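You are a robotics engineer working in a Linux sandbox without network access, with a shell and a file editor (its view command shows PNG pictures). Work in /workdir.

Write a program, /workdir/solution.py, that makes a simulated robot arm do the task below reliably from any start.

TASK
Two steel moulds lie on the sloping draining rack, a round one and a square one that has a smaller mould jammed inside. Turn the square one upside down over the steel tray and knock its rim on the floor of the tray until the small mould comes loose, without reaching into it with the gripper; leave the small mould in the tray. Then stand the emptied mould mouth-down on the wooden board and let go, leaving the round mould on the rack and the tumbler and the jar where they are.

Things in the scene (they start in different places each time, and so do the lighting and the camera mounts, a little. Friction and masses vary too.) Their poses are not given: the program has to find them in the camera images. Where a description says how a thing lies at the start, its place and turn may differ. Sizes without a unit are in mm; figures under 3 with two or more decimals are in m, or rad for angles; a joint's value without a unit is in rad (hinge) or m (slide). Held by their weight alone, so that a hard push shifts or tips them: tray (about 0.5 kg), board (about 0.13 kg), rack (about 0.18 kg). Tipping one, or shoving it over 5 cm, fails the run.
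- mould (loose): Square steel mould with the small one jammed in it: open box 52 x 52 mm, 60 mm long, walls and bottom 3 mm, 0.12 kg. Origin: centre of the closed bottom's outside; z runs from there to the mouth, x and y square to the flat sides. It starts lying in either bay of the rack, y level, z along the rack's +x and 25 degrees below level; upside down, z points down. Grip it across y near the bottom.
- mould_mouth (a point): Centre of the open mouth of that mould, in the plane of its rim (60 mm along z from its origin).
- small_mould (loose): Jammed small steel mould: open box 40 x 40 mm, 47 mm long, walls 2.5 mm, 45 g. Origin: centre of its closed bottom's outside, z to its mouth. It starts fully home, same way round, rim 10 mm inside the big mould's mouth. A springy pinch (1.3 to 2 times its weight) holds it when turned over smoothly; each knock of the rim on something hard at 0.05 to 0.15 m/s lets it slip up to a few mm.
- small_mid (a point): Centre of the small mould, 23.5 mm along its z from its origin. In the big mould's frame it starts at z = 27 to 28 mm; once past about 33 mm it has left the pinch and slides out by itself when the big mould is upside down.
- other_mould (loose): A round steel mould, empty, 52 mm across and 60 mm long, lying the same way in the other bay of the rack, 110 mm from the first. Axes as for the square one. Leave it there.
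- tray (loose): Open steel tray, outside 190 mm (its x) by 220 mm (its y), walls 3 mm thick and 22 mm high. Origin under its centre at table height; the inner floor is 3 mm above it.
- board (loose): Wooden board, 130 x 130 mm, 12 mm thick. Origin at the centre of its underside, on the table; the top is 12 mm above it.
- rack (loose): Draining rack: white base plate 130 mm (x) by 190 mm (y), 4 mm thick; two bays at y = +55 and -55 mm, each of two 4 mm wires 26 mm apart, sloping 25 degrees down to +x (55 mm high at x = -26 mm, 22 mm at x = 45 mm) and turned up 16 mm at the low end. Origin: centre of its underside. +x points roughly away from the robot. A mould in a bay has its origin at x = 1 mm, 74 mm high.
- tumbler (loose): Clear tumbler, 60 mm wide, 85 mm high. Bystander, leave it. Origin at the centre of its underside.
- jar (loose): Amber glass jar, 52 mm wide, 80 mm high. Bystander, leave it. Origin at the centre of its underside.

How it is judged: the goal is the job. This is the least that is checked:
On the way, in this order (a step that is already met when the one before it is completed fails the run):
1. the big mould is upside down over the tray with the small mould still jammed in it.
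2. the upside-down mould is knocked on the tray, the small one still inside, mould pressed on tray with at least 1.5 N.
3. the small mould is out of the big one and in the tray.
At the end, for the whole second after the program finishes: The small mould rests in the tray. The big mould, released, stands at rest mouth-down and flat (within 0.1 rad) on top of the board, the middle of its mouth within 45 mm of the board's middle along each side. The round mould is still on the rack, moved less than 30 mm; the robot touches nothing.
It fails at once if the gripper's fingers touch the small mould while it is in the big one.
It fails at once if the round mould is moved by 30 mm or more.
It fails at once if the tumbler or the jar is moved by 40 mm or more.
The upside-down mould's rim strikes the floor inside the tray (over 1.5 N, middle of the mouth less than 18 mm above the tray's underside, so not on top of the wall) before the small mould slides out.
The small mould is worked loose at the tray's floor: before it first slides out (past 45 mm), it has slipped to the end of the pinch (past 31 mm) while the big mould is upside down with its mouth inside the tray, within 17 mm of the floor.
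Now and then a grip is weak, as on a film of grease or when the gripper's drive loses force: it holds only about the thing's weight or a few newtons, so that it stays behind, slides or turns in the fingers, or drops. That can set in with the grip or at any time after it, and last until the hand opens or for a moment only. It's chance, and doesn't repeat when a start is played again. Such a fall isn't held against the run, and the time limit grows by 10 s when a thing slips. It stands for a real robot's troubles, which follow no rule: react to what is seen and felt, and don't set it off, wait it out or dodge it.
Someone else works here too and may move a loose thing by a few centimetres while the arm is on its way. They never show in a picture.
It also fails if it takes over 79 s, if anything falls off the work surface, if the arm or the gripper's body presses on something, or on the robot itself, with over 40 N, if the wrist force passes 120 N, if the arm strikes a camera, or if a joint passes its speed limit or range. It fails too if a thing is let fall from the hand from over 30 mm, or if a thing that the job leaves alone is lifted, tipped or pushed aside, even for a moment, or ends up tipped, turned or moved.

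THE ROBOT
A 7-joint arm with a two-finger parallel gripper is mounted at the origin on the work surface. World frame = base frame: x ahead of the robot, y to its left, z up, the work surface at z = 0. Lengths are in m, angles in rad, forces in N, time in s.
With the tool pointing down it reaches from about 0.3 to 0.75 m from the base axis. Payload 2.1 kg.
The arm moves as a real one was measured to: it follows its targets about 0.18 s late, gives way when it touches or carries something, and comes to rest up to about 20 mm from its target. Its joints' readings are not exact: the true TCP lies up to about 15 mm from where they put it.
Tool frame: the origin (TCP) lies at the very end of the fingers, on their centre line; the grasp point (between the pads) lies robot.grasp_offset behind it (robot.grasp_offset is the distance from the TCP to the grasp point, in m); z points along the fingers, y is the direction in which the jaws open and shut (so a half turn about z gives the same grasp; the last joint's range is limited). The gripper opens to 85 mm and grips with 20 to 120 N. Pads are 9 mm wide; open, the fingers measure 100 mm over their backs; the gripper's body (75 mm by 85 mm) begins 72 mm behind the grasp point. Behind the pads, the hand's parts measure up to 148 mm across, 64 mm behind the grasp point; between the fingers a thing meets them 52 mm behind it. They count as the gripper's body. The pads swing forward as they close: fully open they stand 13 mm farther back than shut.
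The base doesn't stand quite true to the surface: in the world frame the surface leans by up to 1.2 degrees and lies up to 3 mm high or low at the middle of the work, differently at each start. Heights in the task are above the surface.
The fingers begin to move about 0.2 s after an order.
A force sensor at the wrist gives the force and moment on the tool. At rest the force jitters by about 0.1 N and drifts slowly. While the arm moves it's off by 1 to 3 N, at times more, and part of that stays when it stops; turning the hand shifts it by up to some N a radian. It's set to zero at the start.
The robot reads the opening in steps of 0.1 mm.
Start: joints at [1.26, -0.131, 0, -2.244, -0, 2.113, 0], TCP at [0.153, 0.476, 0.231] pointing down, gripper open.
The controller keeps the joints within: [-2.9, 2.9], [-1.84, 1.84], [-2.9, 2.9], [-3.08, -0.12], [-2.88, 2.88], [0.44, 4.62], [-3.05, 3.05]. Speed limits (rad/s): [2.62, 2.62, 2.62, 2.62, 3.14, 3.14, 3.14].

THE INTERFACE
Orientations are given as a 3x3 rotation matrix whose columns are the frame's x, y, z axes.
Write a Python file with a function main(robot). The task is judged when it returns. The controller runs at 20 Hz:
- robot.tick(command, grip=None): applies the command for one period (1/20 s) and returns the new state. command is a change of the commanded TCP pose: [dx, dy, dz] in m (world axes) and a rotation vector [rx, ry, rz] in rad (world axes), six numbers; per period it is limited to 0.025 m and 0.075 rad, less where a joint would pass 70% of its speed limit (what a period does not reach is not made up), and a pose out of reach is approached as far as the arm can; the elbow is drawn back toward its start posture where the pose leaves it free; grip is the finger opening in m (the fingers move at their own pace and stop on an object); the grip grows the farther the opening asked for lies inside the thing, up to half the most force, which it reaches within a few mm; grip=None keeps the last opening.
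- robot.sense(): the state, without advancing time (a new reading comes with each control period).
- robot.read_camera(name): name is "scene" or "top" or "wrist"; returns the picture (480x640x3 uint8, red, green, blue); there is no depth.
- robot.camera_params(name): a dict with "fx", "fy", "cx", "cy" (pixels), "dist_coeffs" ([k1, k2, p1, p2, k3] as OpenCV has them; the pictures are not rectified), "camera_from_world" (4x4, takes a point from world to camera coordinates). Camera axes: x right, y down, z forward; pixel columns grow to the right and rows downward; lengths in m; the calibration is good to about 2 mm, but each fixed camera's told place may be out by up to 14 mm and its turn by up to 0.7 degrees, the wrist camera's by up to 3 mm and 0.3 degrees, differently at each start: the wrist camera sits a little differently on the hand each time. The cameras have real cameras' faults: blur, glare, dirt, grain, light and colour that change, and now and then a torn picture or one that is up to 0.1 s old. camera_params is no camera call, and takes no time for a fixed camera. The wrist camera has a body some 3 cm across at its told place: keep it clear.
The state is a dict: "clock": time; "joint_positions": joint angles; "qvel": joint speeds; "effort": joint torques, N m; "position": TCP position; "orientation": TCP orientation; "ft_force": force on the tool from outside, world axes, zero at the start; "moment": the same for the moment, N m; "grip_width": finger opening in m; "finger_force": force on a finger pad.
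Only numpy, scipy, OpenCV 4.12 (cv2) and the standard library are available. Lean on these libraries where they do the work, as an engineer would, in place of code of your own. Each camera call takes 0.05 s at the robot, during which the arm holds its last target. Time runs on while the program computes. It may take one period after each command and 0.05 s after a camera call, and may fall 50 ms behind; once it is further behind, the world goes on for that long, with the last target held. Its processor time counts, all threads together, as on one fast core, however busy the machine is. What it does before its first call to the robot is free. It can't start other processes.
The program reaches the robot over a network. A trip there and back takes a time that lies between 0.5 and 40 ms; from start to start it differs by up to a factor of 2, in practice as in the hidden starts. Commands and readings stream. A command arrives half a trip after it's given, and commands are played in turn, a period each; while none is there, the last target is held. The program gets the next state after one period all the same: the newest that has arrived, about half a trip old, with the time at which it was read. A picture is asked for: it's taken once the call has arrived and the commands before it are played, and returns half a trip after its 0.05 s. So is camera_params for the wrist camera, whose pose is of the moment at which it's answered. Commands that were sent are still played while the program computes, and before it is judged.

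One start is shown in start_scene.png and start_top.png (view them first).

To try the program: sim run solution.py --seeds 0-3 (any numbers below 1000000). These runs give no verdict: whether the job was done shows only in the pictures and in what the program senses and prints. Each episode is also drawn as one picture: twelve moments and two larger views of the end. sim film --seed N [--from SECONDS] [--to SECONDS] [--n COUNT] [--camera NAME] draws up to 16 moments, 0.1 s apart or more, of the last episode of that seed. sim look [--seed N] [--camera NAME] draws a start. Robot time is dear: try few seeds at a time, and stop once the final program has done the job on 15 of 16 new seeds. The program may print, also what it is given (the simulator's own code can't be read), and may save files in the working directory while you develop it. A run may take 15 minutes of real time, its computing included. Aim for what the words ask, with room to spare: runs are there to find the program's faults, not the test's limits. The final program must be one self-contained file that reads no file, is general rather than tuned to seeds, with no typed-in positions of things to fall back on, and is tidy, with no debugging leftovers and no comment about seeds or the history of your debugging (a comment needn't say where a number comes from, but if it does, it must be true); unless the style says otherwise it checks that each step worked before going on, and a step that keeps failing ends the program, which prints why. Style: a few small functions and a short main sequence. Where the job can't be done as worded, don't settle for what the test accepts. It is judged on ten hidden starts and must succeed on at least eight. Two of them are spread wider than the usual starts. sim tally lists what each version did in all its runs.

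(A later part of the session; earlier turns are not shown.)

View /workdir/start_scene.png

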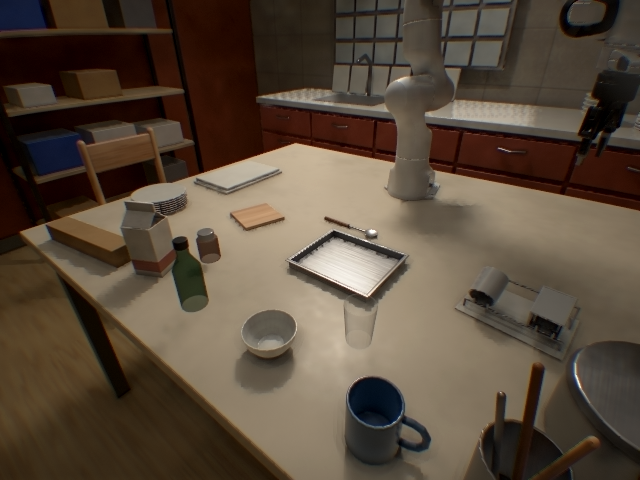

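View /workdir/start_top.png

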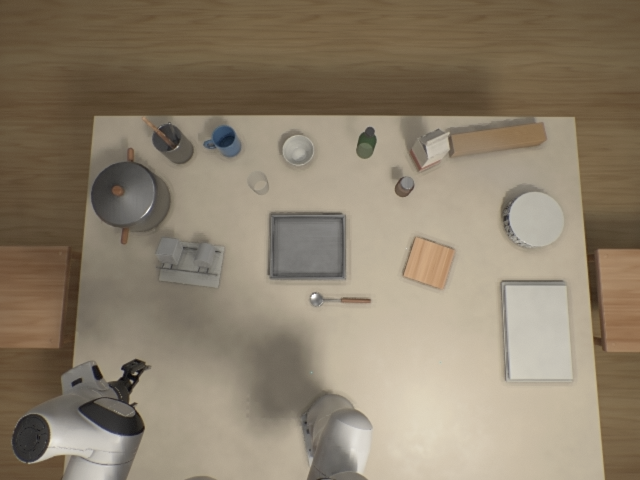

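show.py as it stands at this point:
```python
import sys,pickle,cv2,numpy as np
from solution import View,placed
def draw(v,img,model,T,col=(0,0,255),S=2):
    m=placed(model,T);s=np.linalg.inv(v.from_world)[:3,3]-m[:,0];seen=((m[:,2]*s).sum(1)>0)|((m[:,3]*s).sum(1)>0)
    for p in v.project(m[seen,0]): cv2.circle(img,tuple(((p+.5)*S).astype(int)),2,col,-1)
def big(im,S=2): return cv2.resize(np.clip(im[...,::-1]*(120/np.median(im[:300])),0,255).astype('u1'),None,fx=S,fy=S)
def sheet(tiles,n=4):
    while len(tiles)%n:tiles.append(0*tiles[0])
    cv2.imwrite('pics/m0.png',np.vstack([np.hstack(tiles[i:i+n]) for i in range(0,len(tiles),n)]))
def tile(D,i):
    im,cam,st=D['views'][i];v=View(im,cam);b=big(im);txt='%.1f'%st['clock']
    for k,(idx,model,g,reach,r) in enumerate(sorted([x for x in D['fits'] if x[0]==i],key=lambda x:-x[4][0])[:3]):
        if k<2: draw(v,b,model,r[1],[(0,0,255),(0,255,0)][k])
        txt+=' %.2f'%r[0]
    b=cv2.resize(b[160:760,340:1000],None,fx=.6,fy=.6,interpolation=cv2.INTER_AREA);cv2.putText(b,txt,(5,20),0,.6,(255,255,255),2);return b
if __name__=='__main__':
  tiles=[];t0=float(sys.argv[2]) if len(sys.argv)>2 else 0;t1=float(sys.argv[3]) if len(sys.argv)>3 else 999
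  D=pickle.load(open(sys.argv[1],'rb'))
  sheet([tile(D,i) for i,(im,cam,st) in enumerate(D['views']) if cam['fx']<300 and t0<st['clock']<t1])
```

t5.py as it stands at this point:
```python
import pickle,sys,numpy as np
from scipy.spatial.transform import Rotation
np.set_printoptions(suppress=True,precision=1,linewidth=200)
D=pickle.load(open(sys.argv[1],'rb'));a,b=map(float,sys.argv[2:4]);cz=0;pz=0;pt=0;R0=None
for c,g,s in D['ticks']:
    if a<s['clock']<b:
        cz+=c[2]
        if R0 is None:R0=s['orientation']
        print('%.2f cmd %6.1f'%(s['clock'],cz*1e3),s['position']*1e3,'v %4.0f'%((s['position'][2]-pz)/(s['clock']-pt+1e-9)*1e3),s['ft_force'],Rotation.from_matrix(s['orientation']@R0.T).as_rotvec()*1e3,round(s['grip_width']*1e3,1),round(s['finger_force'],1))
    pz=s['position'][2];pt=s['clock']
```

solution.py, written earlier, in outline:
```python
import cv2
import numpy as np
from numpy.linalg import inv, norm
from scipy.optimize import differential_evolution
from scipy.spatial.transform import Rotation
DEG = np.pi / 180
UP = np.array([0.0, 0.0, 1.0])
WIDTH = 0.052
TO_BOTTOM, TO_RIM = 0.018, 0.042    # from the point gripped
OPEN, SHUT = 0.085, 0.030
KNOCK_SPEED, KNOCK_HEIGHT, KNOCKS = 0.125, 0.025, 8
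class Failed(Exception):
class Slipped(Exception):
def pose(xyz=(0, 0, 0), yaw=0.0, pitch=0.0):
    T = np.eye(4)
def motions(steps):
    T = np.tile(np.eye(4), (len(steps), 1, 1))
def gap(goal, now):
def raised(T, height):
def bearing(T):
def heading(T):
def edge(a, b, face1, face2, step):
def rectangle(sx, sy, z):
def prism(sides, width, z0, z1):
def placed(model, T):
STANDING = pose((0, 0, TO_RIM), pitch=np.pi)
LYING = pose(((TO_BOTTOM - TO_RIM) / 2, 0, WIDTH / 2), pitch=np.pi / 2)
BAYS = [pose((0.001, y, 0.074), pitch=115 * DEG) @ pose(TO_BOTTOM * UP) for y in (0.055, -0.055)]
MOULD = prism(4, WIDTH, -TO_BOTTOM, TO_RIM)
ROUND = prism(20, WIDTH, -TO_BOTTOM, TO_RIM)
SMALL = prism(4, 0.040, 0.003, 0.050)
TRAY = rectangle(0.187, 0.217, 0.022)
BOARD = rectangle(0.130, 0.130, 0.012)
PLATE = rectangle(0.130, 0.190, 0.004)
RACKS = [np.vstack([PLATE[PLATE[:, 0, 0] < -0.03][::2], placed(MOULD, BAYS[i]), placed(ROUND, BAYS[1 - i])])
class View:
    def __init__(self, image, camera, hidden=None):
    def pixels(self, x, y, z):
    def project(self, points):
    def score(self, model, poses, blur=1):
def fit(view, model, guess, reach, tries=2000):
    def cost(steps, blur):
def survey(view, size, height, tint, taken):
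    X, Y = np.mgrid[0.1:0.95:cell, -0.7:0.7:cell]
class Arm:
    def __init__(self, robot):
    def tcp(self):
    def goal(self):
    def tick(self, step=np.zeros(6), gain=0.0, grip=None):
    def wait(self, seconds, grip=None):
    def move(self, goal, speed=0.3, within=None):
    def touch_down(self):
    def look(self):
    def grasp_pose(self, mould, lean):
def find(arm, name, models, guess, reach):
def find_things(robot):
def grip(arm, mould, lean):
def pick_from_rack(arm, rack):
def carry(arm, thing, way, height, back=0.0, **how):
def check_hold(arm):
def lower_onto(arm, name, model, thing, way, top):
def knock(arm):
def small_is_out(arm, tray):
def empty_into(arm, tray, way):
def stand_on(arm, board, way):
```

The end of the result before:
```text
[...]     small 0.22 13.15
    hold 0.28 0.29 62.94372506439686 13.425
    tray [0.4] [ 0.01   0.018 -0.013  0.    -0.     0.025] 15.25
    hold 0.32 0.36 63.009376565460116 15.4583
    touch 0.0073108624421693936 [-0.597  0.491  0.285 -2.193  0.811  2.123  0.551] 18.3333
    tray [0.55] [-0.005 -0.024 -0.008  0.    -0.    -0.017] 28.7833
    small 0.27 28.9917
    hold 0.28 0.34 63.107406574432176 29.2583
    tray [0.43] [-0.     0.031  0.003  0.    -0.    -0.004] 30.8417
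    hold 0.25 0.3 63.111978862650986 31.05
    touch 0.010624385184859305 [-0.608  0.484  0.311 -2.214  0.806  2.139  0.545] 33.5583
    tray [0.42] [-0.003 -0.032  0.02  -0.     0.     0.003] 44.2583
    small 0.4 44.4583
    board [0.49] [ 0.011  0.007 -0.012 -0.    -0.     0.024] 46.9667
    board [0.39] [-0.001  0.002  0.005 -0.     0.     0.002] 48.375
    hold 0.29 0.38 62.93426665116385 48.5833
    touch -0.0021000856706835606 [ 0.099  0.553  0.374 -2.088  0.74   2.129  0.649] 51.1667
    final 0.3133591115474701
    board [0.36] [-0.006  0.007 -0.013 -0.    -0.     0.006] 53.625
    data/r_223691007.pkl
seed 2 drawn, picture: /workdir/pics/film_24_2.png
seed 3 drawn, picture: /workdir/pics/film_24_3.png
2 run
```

```bash
cd /workdir; python3 show.py data/r_223691007.pkl; cp pics/m0.png pics/m1.png;  python3 show.py data/r_223643100.pkl; python3 t5.py data/r_223643100.pkl 17.5 21.5; python3 - <<'E'
import pickle
for f in ('data/r_223691007.pkl','data/r_223643100.pkl'):
  D=pickle.load(open(f,'rb'))
  print([(round(s['clock'],2),round(s['grip_width']*1e3,1),round(s['finger_force'])) for c,g,s in D['ticks'] if 7.4<s['clock']<10])
E
```

View /workdir/pics/m0.png

View /workdir/pics/m1.png

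```text
17.55 cmd   -1.5 [542.8  89.1  31.6] v  -35 [-3.9  0.4 -1.4] [0. 0. 0.] 50.8 62.0
17.60 cmd   -3.0 [542.4  89.1  29.9] v  -35 [-3.6  0.1 -1.2] [0.3 0.5 0.2] 50.8 62.0
17.65 cmd   -4.5 [542.1  89.1  28.2] v  -33 [-4.1 -0.  -1.4] [0.6 0.8 0.3] 50.8 62.0
17.70 cmd   -6.0 [542.1  89.2  26.7] v  -31 [-4.   0.  -1.9] [1.  1.  0.4] 50.8 62.0
17.75 cmd   -7.5 [542.2  89.1  25.3] v  -27 [-5.3 -5.6  9. ] [1.5 1.2 0.2] 50.8 62.9
17.80 cmd   -6.0 [542.3  88.9  25.3] v    0 [-6.3 -0.4  4.6] [ 2.8  1.6 -0.3] 50.8 62.0
17.85 cmd   -2.6 [542.4  89.   25.4] v    1 [-7.1 -1.8  4.2] [ 3.1  1.5 -0.2] 50.8 62.2
17.90 cmd    0.8 [542.4  89.   25.4] v    0 [-7.3 -1.3  3.9] [ 3.1  1.5 -0.2] 50.8 62.2
17.95 cmd    2.3 [542.4  89.1  25.5] v    2 [-6.3 -0.7  1.6] [ 3.2  1.4 -0.2] 50.8 62.0
18.00 cmd    6.2 [542.8  89.3  25.8] v    6 [-4.2  0.1 -1.8] [3.4 0.6 0.1] 50.8 62.0
18.05 cmd   14.8 [543.5  89.6  26.2] v    9 [-4.   0.  -1.5] [ 3.5 -0.9  0.6] 50.8 62.0
18.10 cmd   23.4 [544.6  89.8  26.9] v   14 [-4.2  0.5 -2.1] [ 3.6 -3.1  1. ] 50.8 62.0
18.15 cmd   27.3 [546.1  90.1  28.2] v   24 [-4.   0.2 -2.8] [ 3.7 -6.4  1.4] 50.8 62.0
18.20 cmd   27.3 [547.9  90.2  30.3] v   43 [-3.7 -0.2 -2.3] [  3.5 -11.1   2. ] 50.8 62.0
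18.25 cmd   27.3 [549.6  90.3  33.5] v   63 [-3.5  0.5 -1.9] [  3.3 -16.4   3.1] 50.8 62.0
18.30 cmd   27.3 [550.9  90.1  37. ] v   71 [-4.   0.5 -1.3] [  2.9 -21.3   4.4] 50.8 62.0
18.35 cmd   27.3 [552.   89.9  40.4] v   67 [-3.3 -0.1 -1.3] [  2.3 -25.9   5.7] 50.8 62.0
18.40 cmd   27.3 [553.   89.5  43.1] v   55 [-3.9  0.  -1.4] [  1.6 -29.5   6.7] 50.8 62.0
18.45 cmd   21.1 [553.6  89.2  45.1] v   39 [-3.7  0.5 -1.3] [  0.9 -32.2   7.3] 50.8 62.0
18.50 cmd   14.8 [554.1  88.9  46.1] v   21 [-3.8  0.7 -1.2] [  0.4 -33.8   7.5] 50.8 62.0
18.55 cmd    8.6 [554.1  88.9  46.1] v    1 [-4.4  0.4 -1.9] [  0.4 -33.8   7.4] 50.8 62.0
18.60 cmd    2.3 [553.7  89.1  45.4] v  -15 [-3.8  0.2 -1.4] [  1.1 -32.4   7.4] 50.8 62.0
18.65 cmd   -3.9 [552.8  89.5  43.8] v  -32 [-3.5  0.1 -0.8] [  2.7 -29.3   7.4] 50.8 62.0
18.70 cmd  -10.2 [551.5  90.1  41.1] v  -54 [-3.7 -0.1 -0.3] [  4.6 -24.7   6.8] 50.8 62.0
18.75 cmd  -16.4 [550.3  90.4  37. ] v  -82 [-3.5  0.6 -0.8] [  5.5 -19.5   4.8] 50.8 62.0
18.80 cmd  -22.7 [549.   90.5  31.7] v -106 [-3.4  0.6 -0.6] [  5.4 -14.5   1.9] 50.8 62.0
18.85 cmd  -19.9 [547.7  90.5  25.5] v -125 [  4.8 -13.9  25.5] [  4.9 -10.7  -0.3] 50.8 65.3
18.90 cmd  -12.8 [548.5  90.5  24.8] v  -13 [-4.4  0.2  8.7] [12.9 -8.  -3.9] 50.8 60.9
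18.95 cmd   -3.0 [548.6  90.4  24.9] v    2 [-5.2  0.1  9.3] [16.5 -6.8 -4.4] 50.8 61.2
19.00 cmd    7.6 [548.7  90.5  25. ] v    2 [-6.7 -1.   6.3] [17.  -6.9 -4.4] 50.8 61.2
19.05 cmd   17.4 [548.8  90.6  25.3] v    4 [-6.4 -0.2  1.3] [16.9 -7.3 -4.2] 50.8 61.7
19.10 cmd   24.5 [549.1  90.7  25.8] v   11 [-4.3  0.1 -2.3] [16.6 -8.3 -3.8] 50.8 62.1
19.15 cmd   27.3 [549.9  90.7  27.2] v   28 [-4.2  0.  -2.6] [ 15.7 -11.1  -3.3] 50.8 62.1
19.20 cmd   27.3 [551.3  90.7  29.9] v   54 [-4.7 -0.2 -2.5] [ 14.1 -16.   -2.2] 50.8 62.1
19.25 cmd   27.3 [552.8  90.6  33.8] v   78 [-4.3 -0.3 -1.9] [ 12.8 -21.8  -0.2] 50.8 62.1
19.30 cmd   27.3 [554.3  90.5  38. ] v   85 [-3.8  0.1 -1.5] [ 11.6 -27.7   2.1] 50.8 62.1
19.35 cmd   27.3 [555.6  90.3  41.9] v   77 [-4.2  0.  -1.3] [ 10.5 -33.1   3.9] 50.8 62.1
19.40 cmd   21.1 [556.7  90.   44.9] v   61 [-4.   0.3 -1.3] [  9.4 -37.3   5.2] 50.8 62.1
19.45 cmd   14.8 [557.4  89.8  46.9] v   39 [-3.9  0.4 -1. ] [  8.5 -40.1   6. ] 50.8 62.1
19.50 cmd    8.6 [557.7  89.6  47.4] v   10 [-3.5 -0.  -0.9] [  8.  -41.2   6. ] 50.8 62.1
19.55 cmd    2.3 [557.2  89.8  46.7] v  -13 [-3.8  0.1 -1.3] [  8.6 -39.7   6. ] 50.8 62.1
19.60 cmd   -3.9 [556.1  90.3  45.1] v  -32 [-4.  -0.3 -1.1] [ 10.2 -36.3   6. ] 50.8 62.1
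19.65 cmd  -10.2 [554.8  90.9  42.4] v  -55 [-3.4  0.  -0.9] [ 12.2 -31.7   5.4] 50.8 62.1
19.70 cmd  -16.4 [553.6  91.2  38.2] v  -84 [-4.1  0.1 -1.1] [ 13.1 -26.4   3.3] 50.8 62.2
19.75 cmd  -22.7 [552.3  91.3  32.7] v -109 [-4.4  0.4 -0.8] [ 12.9 -20.8  -0.2] 50.8 62.2
19.80 cmd  -19.9 [551.   91.3  26.4] v -126 [-3.8 -0.1 -0.9] [ 12.2 -15.7  -3.5] 50.8 62.2
19.85 cmd  -12.8 [551.2  91.5  24.6] v  -37 [-5.2 -1.8 10.4] [ 18.8 -12.2  -7.1] 50.8 62.0
19.90 cmd   -3.0 [551.3  91.1  24.7] v    3 [-4.   1.5  8. ] [ 22.  -11.   -7.8] 50.8 61.6
19.95 cmd    7.6 [551.3  91.4  24.9] v    3 [-5.3 -1.2  4.8] [ 22.4 -11.2  -7.6] 50.8 61.7
20.00 cmd   17.4 [551.4  91.3  25.1] v    4 [-6.  -0.1  0.8] [ 22.1 -11.6  -7.4] 50.8 61.9
20.05 cmd   24.5 [551.7  91.3  25.6] v   11 [-4.7  0.3 -2.1] [ 21.6 -12.7  -7. ] 50.8 62.2
20.10 cmd   27.3 [552.5  91.2  27.1] v   30 [-4.4  0.3 -2.9] [ 20.5 -15.6  -6.5] 50.8 62.2
20.15 cmd   27.3 [553.9  91.1  30. ] v   59 [-3.8  0.2 -3. ] [ 19.2 -20.4  -5.3] 50.8 62.2
20.20 cmd   27.3 [555.3  91.   34.2] v   83 [-3.8  1.  -2.1] [ 18.2 -26.   -2.9] 50.8 62.2
20.25 cmd   27.3 [556.7  90.8  38.7] v   90 [-3.6  0.4 -1.6] [ 17.3 -31.8  -0.5] 50.8 62.2
20.30 cmd   27.3 [558.   90.5  42.7] v   80 [-3.8 -0.  -1.2] [ 16.2 -36.8   1.3] 50.8 62.2
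20.35 cmd   21.1 [559.   90.2  45.8] v   63 [-3.7 -0.3 -1.2] [ 15.1 -40.5   2.2] 50.8 62.2
20.40 cmd   14.8 [559.8  89.9  47.9] v   41 [-3.5  0.3 -0.8] [ 14.1 -43.1   2.7] 50.8 62.2
20.45 cmd    8.6 [560.1  89.8  48.4] v   11 [-3.7 -0.1 -0.7] [ 13.5 -44.2   2.7] 50.8 62.2
20.50 cmd    2.3 [559.3  90.   47.7] v  -14 [-3.8  0.3 -1.2] [ 14.1 -42.5   3. ] 50.8 62.2
20.55 cmd   -3.9 [557.7  90.6  45.9] v  -36 [-3.9  0.2 -1.1] [ 15.3 -38.5   3.6] 50.8 62.2
20.60 cmd  -10.2 [555.9  91.1  43. ] v  -59 [-3.8  0.9 -0.9] [ 16.5 -33.4   3.8] 50.8 62.2
20.65 cmd  -16.4 [554.5  91.3  38.6] v  -87 [-3.8  1.1 -0.7] [ 16.7 -28.2   2.5] 50.8 62.2
20.70 cmd  -22.7 [553.2  91.3  33.1] v -111 [-3.3  1.4 -1.4] [ 15.8 -22.7  -0.3] 50.8 62.2
20.75 cmd  -19.9 [551.8  91.2  26.7] v -128 [-3.5  1.  -0.9] [ 14.6 -17.2  -3.6] 50.8 62.2
20.80 cmd  -12.8 [551.6  91.4  24.4] v  -45 [-4.8 -1.4  9.5] [ 21.  -12.9  -7.1] 50.8 62.8
20.85 cmd   -3.0 [551.6  91.   24.5] v    3 [-3.6  1.5  8. ] [ 23.9 -11.7  -7.9] 50.8 62.3
20.90 cmd    7.6 [551.7  91.3  24.7] v    3 [-5.2 -1.7  4.9] [ 24.2 -11.9  -7.5] 50.8 62.4
20.95 cmd   17.4 [551.8  91.3  24.9] v    4 [-5.6 -0.1  0.2] [ 24.  -12.3  -7.4] 50.8 62.0
21.00 cmd   24.5 [552.1  91.3  25.4] v   11 [-4.5  0.4 -2.2] [ 23.4 -13.5  -6.9] 50.8 62.2
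21.05 cmd   27.3 [552.9  91.1  27. ] v   31 [-4.3  0.6 -2.3] [ 22.3 -16.4  -6.5] 50.8 62.2
21.10 cmd   27.3 [554.3  90.9  30. ] v   60 [-4.   0.5 -2.5] [ 20.8 -21.3  -5.2] 50.8 62.2
21.15 cmd   27.3 [555.7  90.8  34.2] v   85 [-4.7 -0.1 -2.1] [ 19.8 -26.9  -2.8] 50.8 62.2
21.20 cmd   27.3 [557.1  90.6  38.8] v   91 [-4.7  0.6 -1.4] [ 18.8 -32.7  -0.4] 50.8 62.2
21.25 cmd   27.3 [558.4  90.2  42.9] v   82 [-4.5  0.7 -1.4] [ 17.6 -37.5   1.2] 50.8 62.2
21.30 cmd   21.1 [559.5  89.9  46.1] v   65 [-4.1  0.9 -1.3] [ 16.4 -41.1   2. ] 50.8 62.2
21.35 cmd   14.8 [560.2  89.6  48.2] v   41 [-4.   0.4 -0.7] [ 15.4 -43.6   2.4] 50.8 62.2
21.40 cmd    8.6 [560.5  89.4  48.7] v   11 [-3.5 -0.2 -0.9] [ 14.8 -44.7   2.5] 50.8 62.2
21.45 cmd    2.3 [559.7  89.7  48. ] v  -14 [-4.  -0.2 -1. ] [ 15.4 -42.9   2.7] 50.8 62.2
[(7.44, 85.4, 0), (7.49, 85.4, 0), (7.54, 85.4, 0), (7.59, 85.4, 0), (7.64, 85.4, 0), (7.69, 79.4, 0), (7.74, 72.0, 0), (7.79, 64.5, 0), (7.84, 57.1, 1), (7.89, 50.8, 63), (7.94, 50.8, 62), (7.99, 50.8, 62), (8.04, 50.8, 62), (8.09, 50.8, 63), (8.14, 51.5, 25), (8.19, 51.9, 10), (8.24, 51.9, 9), (8.29, 51.9, 9), (8.34, 51.9, 8), (8.39, 51.9, 8), (8.44, 51.9, 8), (8.49, 51.9, 8), (8.54, 51.9, 8), (8.59, 51.9, 8), (8.64, 51.9, 8), (8.69, 51.9, 8), (8.74, 51.9, 8), (8.79, 50.8, 69), (8.84, 50.8, 63), (8.89, 50.8, 63), (8.94, 50.8, 63), (8.99, 50.8, 63), (9.04, 50.8, 63), (9.09, 50.8, 63), (9.14, 50.8, 63), (9.19, 50.8, 63), (9.24, 50.8, 63), (9.29, 50.8, 63), (9.34, 50.8, 63), (9.39, 50.8, 63), (9.44, 50.8, 63), (9.49, 50.8, 63), (9.54, 50.8, 63), (9.59, 50.8, 63), (9.64, 50.8, 63), (9.69, 50.8, 63), (9.74, 50.8, 63), (9.79, 50.8, 63), (9.84, 50.8, 63), (9.89, 50.8, 63), (9.94, 50.8, 63), (9.99, 50.8, 63)]
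[(7.41, 85.4, 0), (7.46, 85.4, 0), (7.51, 85.4, 0), (7.56, 85.4, 0), (7.61, 85.4, 0), (7.66, 85.4, 0), (7.71, 85.4, 0), (7.76, 85.4, 0), (7.81, 85.4, 0), (7.86, 85.4, 0), (7.91, 85.4, 0), (7.96, 85.4, 0), (8.01, 85.4, 0), (8.06, 85.4, 0), (8.11, 85.4, 0), (8.16, 85.4, 0), (8.21, 79.4, 0), (8.26, 72.0, 0), (8.31, 64.5, 0), (8.36, 57.1, 3), (8.41, 50.8, 62), (8.46, 50.8, 62), (8.51, 50.8, 62), (8.56, 50.8, 62), (8.61, 50.8, 62), (8.66, 50.8, 62), (8.71, 50.8, 62), (8.76, 50.8, 62), (8.81, 50.8, 62), (8.86, 50.8, 62), (8.91, 50.8, 62), (8.96, 50.8, 62), (9.01, 50.8, 62), (9.06, 50.8, 62), (9.11, 50.8, 62), (9.16, 50.8, 62), (9.21, 50.8, 62), (9.26, 50.8, 62), (9.31, 50.8, 62), (9.36, 50.8, 62), (9.41, 50.8, 62), (9.46, 50.8, 62), (9.51, 50.8, 62), (9.56, 50.8, 62), (9.61, 50.8, 62), (9.66, 50.8, 62), (9.71, 50.8, 62), (9.76, 50.8, 62), (9.81, 50.8, 62), (9.86, 50.8, 62), (9.91, 50.8, 62), (9.96, 50.8, 62)]
```

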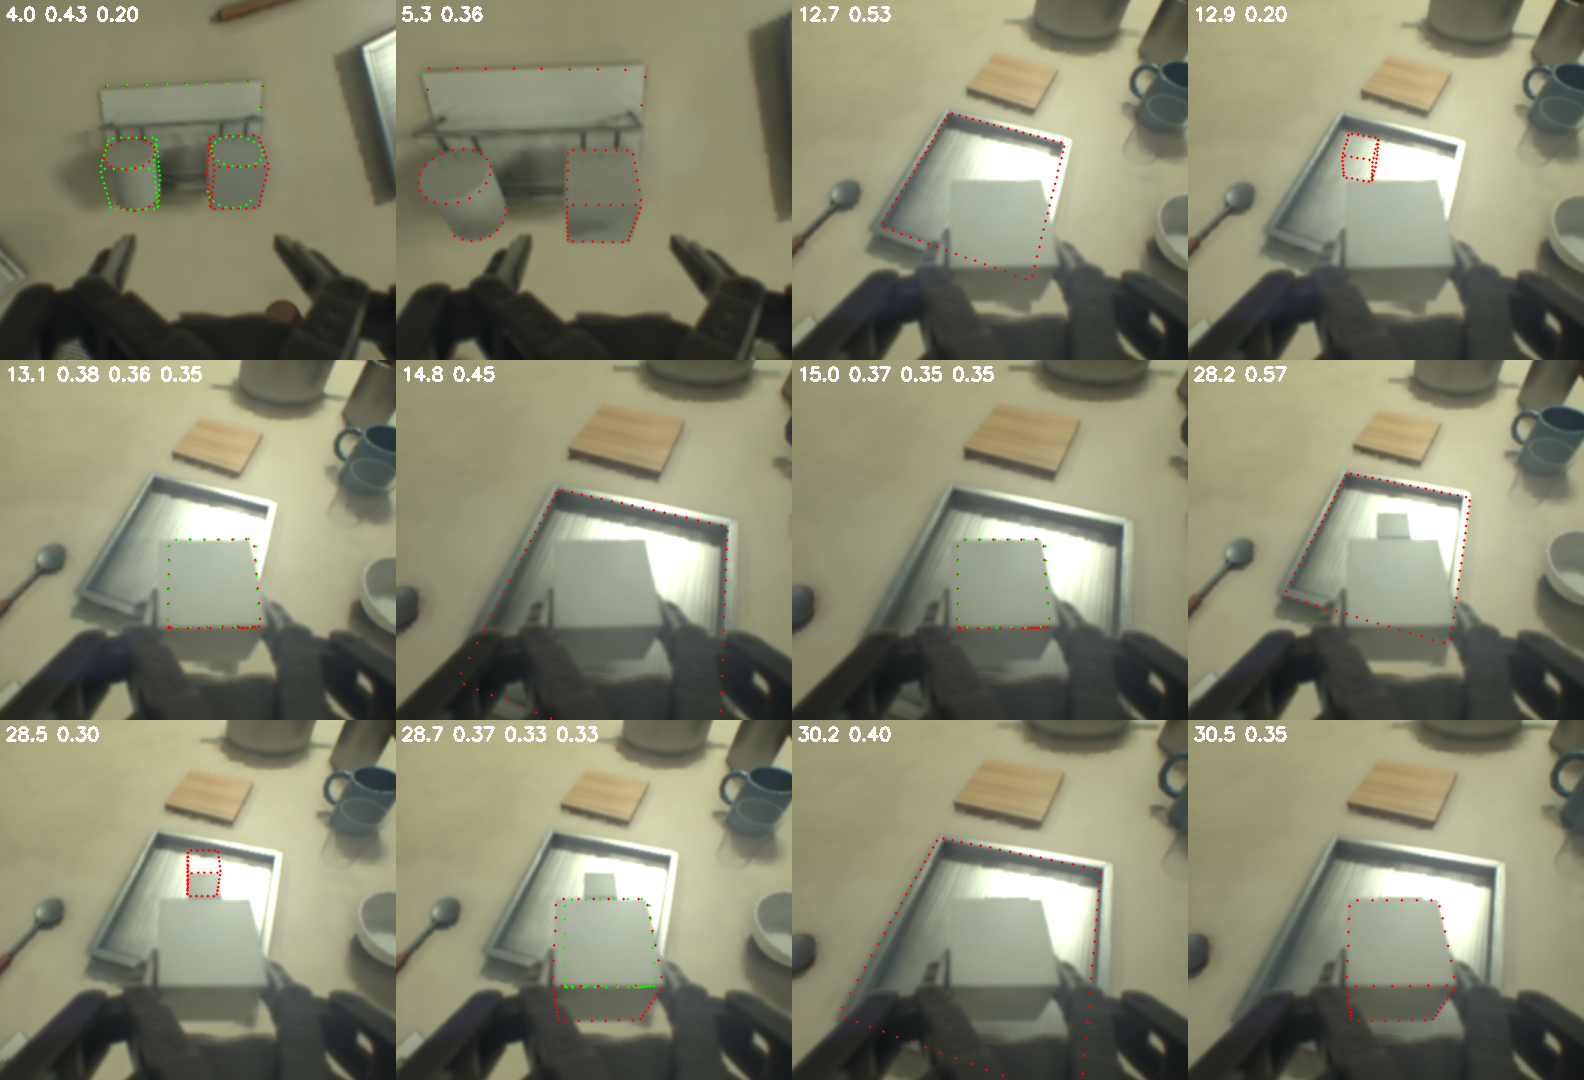

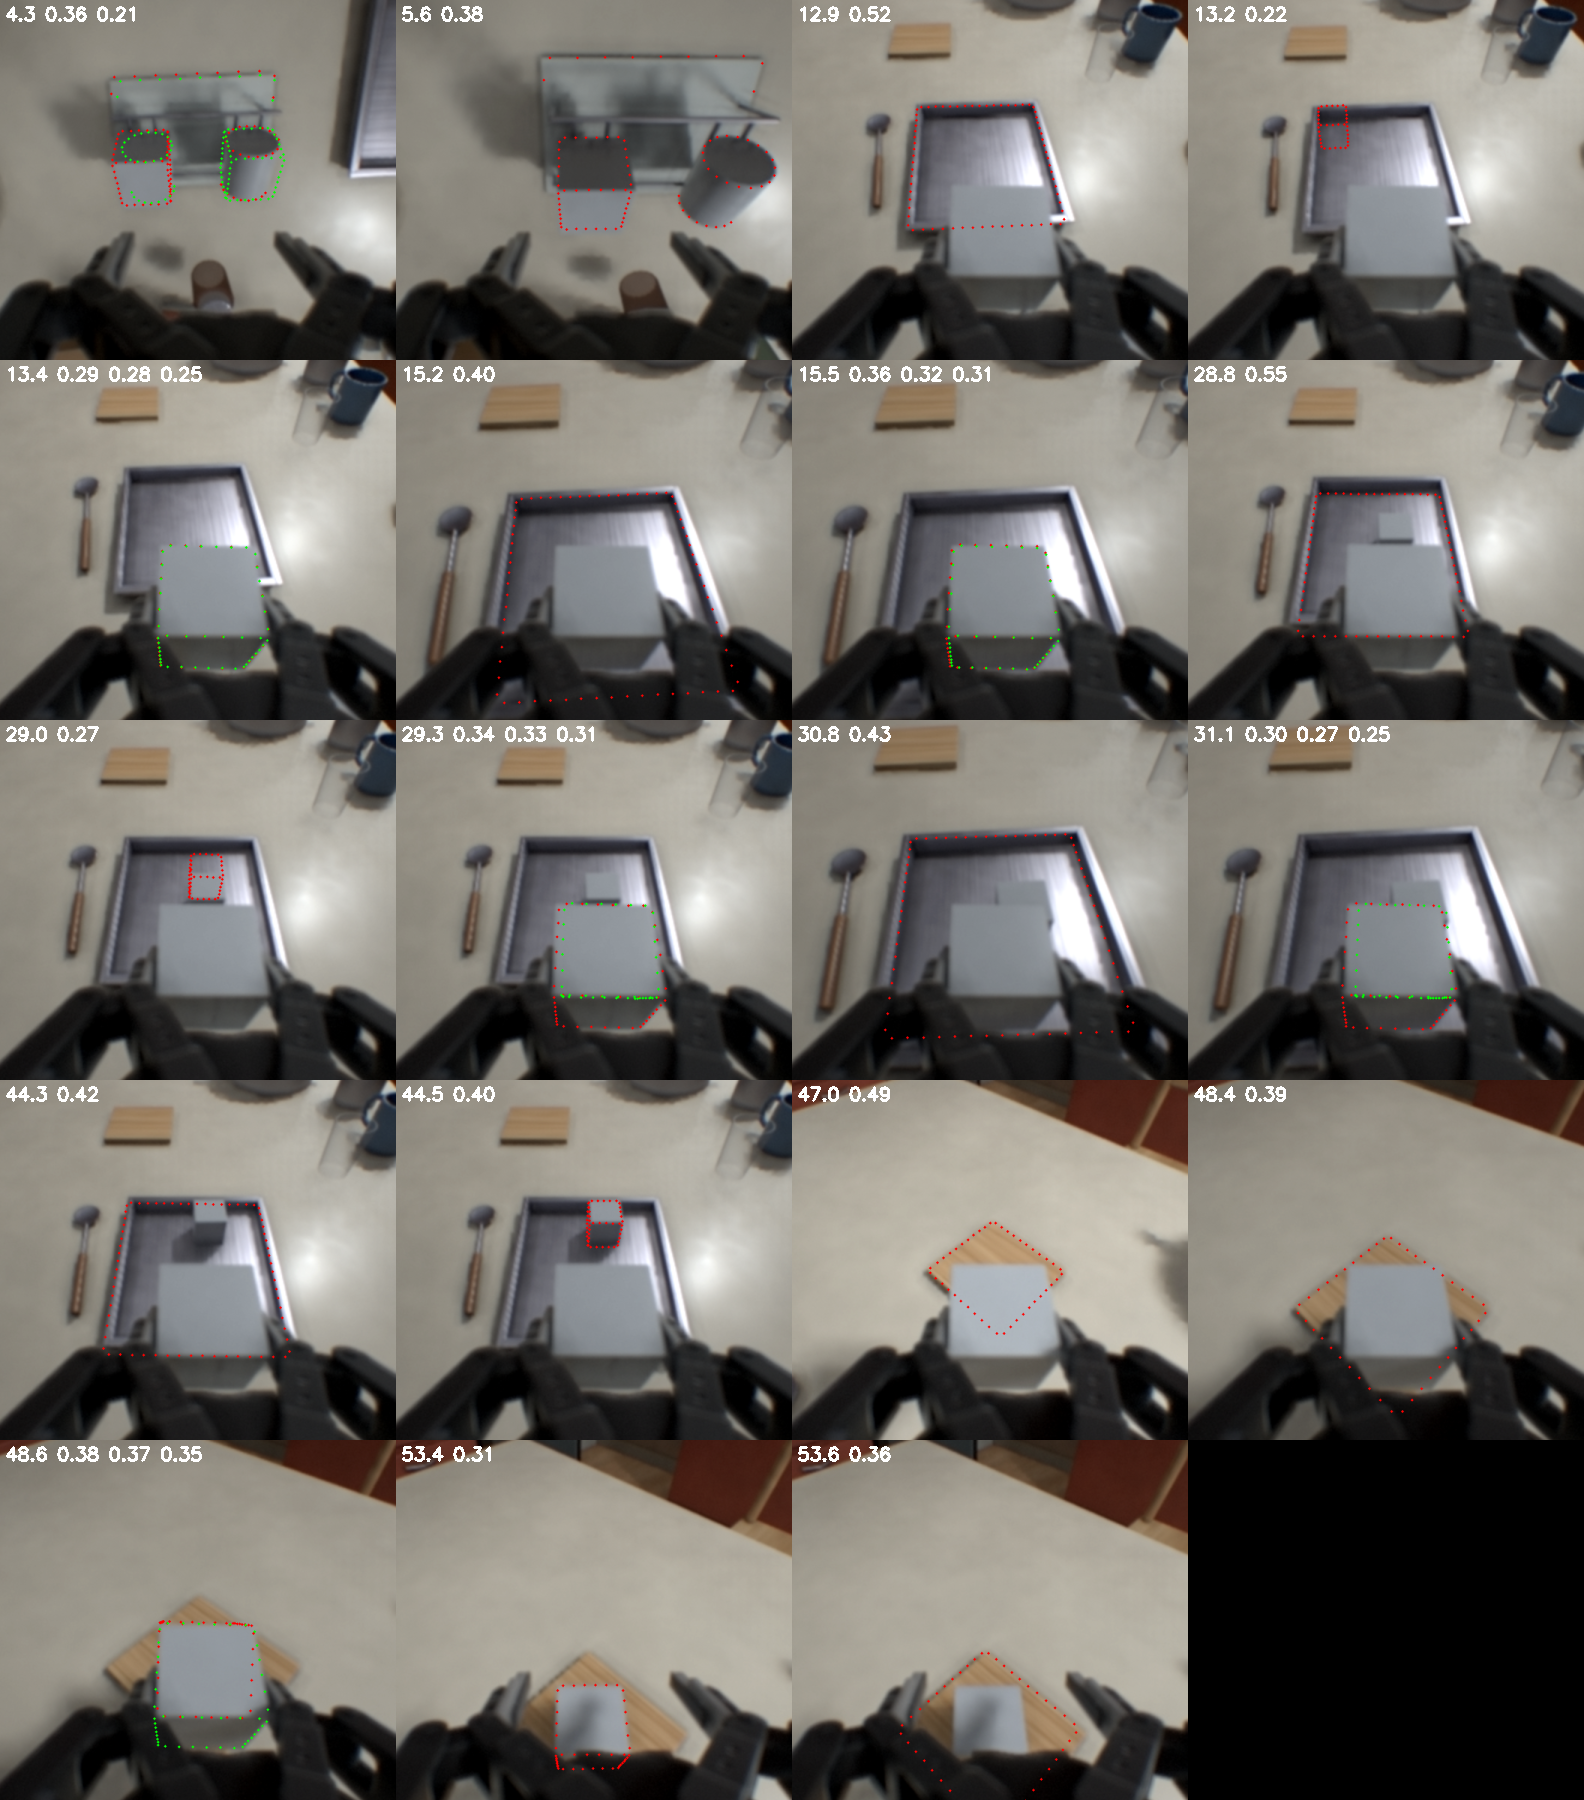

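```bash
cd /workdir; cat > t7.py <<'E'
from solution import *
from show import *
import glob
np.set_printoptions(suppress=True,precision=1,linewidth=200)
def floorlines(sx,sy,z):
    m=rectangle(sx,sy,z); n=np.cross(UP,m[:,1]); m[:,2]=n;m[:,3]=n; return m
tiles=[]
for f in sorted(glob.glob('data/r_*')):
    D=pickle.load(open(f,'rb'))
    for idx,model,g,reach,r in D['fits']:
        if len(model)!=len(TRAY): continue
        im,cam,st=D['views'][idx];v=View(im,cam);g=g.copy();g[2,3]=-.003
        out=[]
        for e in (0,.006,.010,.014):
            m=np.vstack([rectangle(.184,.214,.022),rectangle(.19+e,.22+e,.022),floorlines(.184,.214,.003)])
            out.append(fit(v,m,g,(.05,.05,.008,0,0,.2))+(m,))
        print([round(float(o[0]),2) for o in out],[o[1][:3,3]*1e3 for o in out[::2]])
        b=big(im,3);draw(v,b,out[2][2],out[2][1],S=3);tiles.append(b[400:1000,650:1350])
sheet(tiles[:6],3)
E
python3 t7.py
```

View /workdir/pics/m0.png

```text
[0.44, 0.42, 0.46, 0.46] [array([530.5,  88.4, -10. ]), array([531.7,  82. ,  -2.8])]
[0.3, 0.27, 0.37, 0.39] [array([540.2,  78.3,  -0.8]), array([546.5,  74.5,  -1.4])]
[0.5, 0.47, 0.5, 0.5] [array([546.8,  77.6, -10.9]), array([547.6,  74.9,  -6.6])]
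[0.29, 0.28, 0.38, 0.43] [array([542. ,  86.9, -10.2]), array([548.9,  75.2,  -2.6])]
[0.42, 0.4, 0.4, 0.44] [array([480.6,   7.2, -10.1]), array([480. ,   9.3,  -8. ])]
[0.33, 0.34, 0.38, 0.4] [array([476.3,  16.9, -10.5]), array([483.9,  11.3,  -5.4])]
[0.4, 0.37, 0.4, 0.45] [array([471.9, -10.6,   4.8]), array([478.5,  -5.9,   2.6])]
[0.38, 0.36, 0.41, 0.33] [array([475.9,  12.9,  -7.5]), array([475.6,  12.7,  -6.9])]
[0.37, 0.32, 0.34, 0.33] [array([473.3,  -5.2,   5. ]), array([477.7,   0.3,  -1.5])]
```

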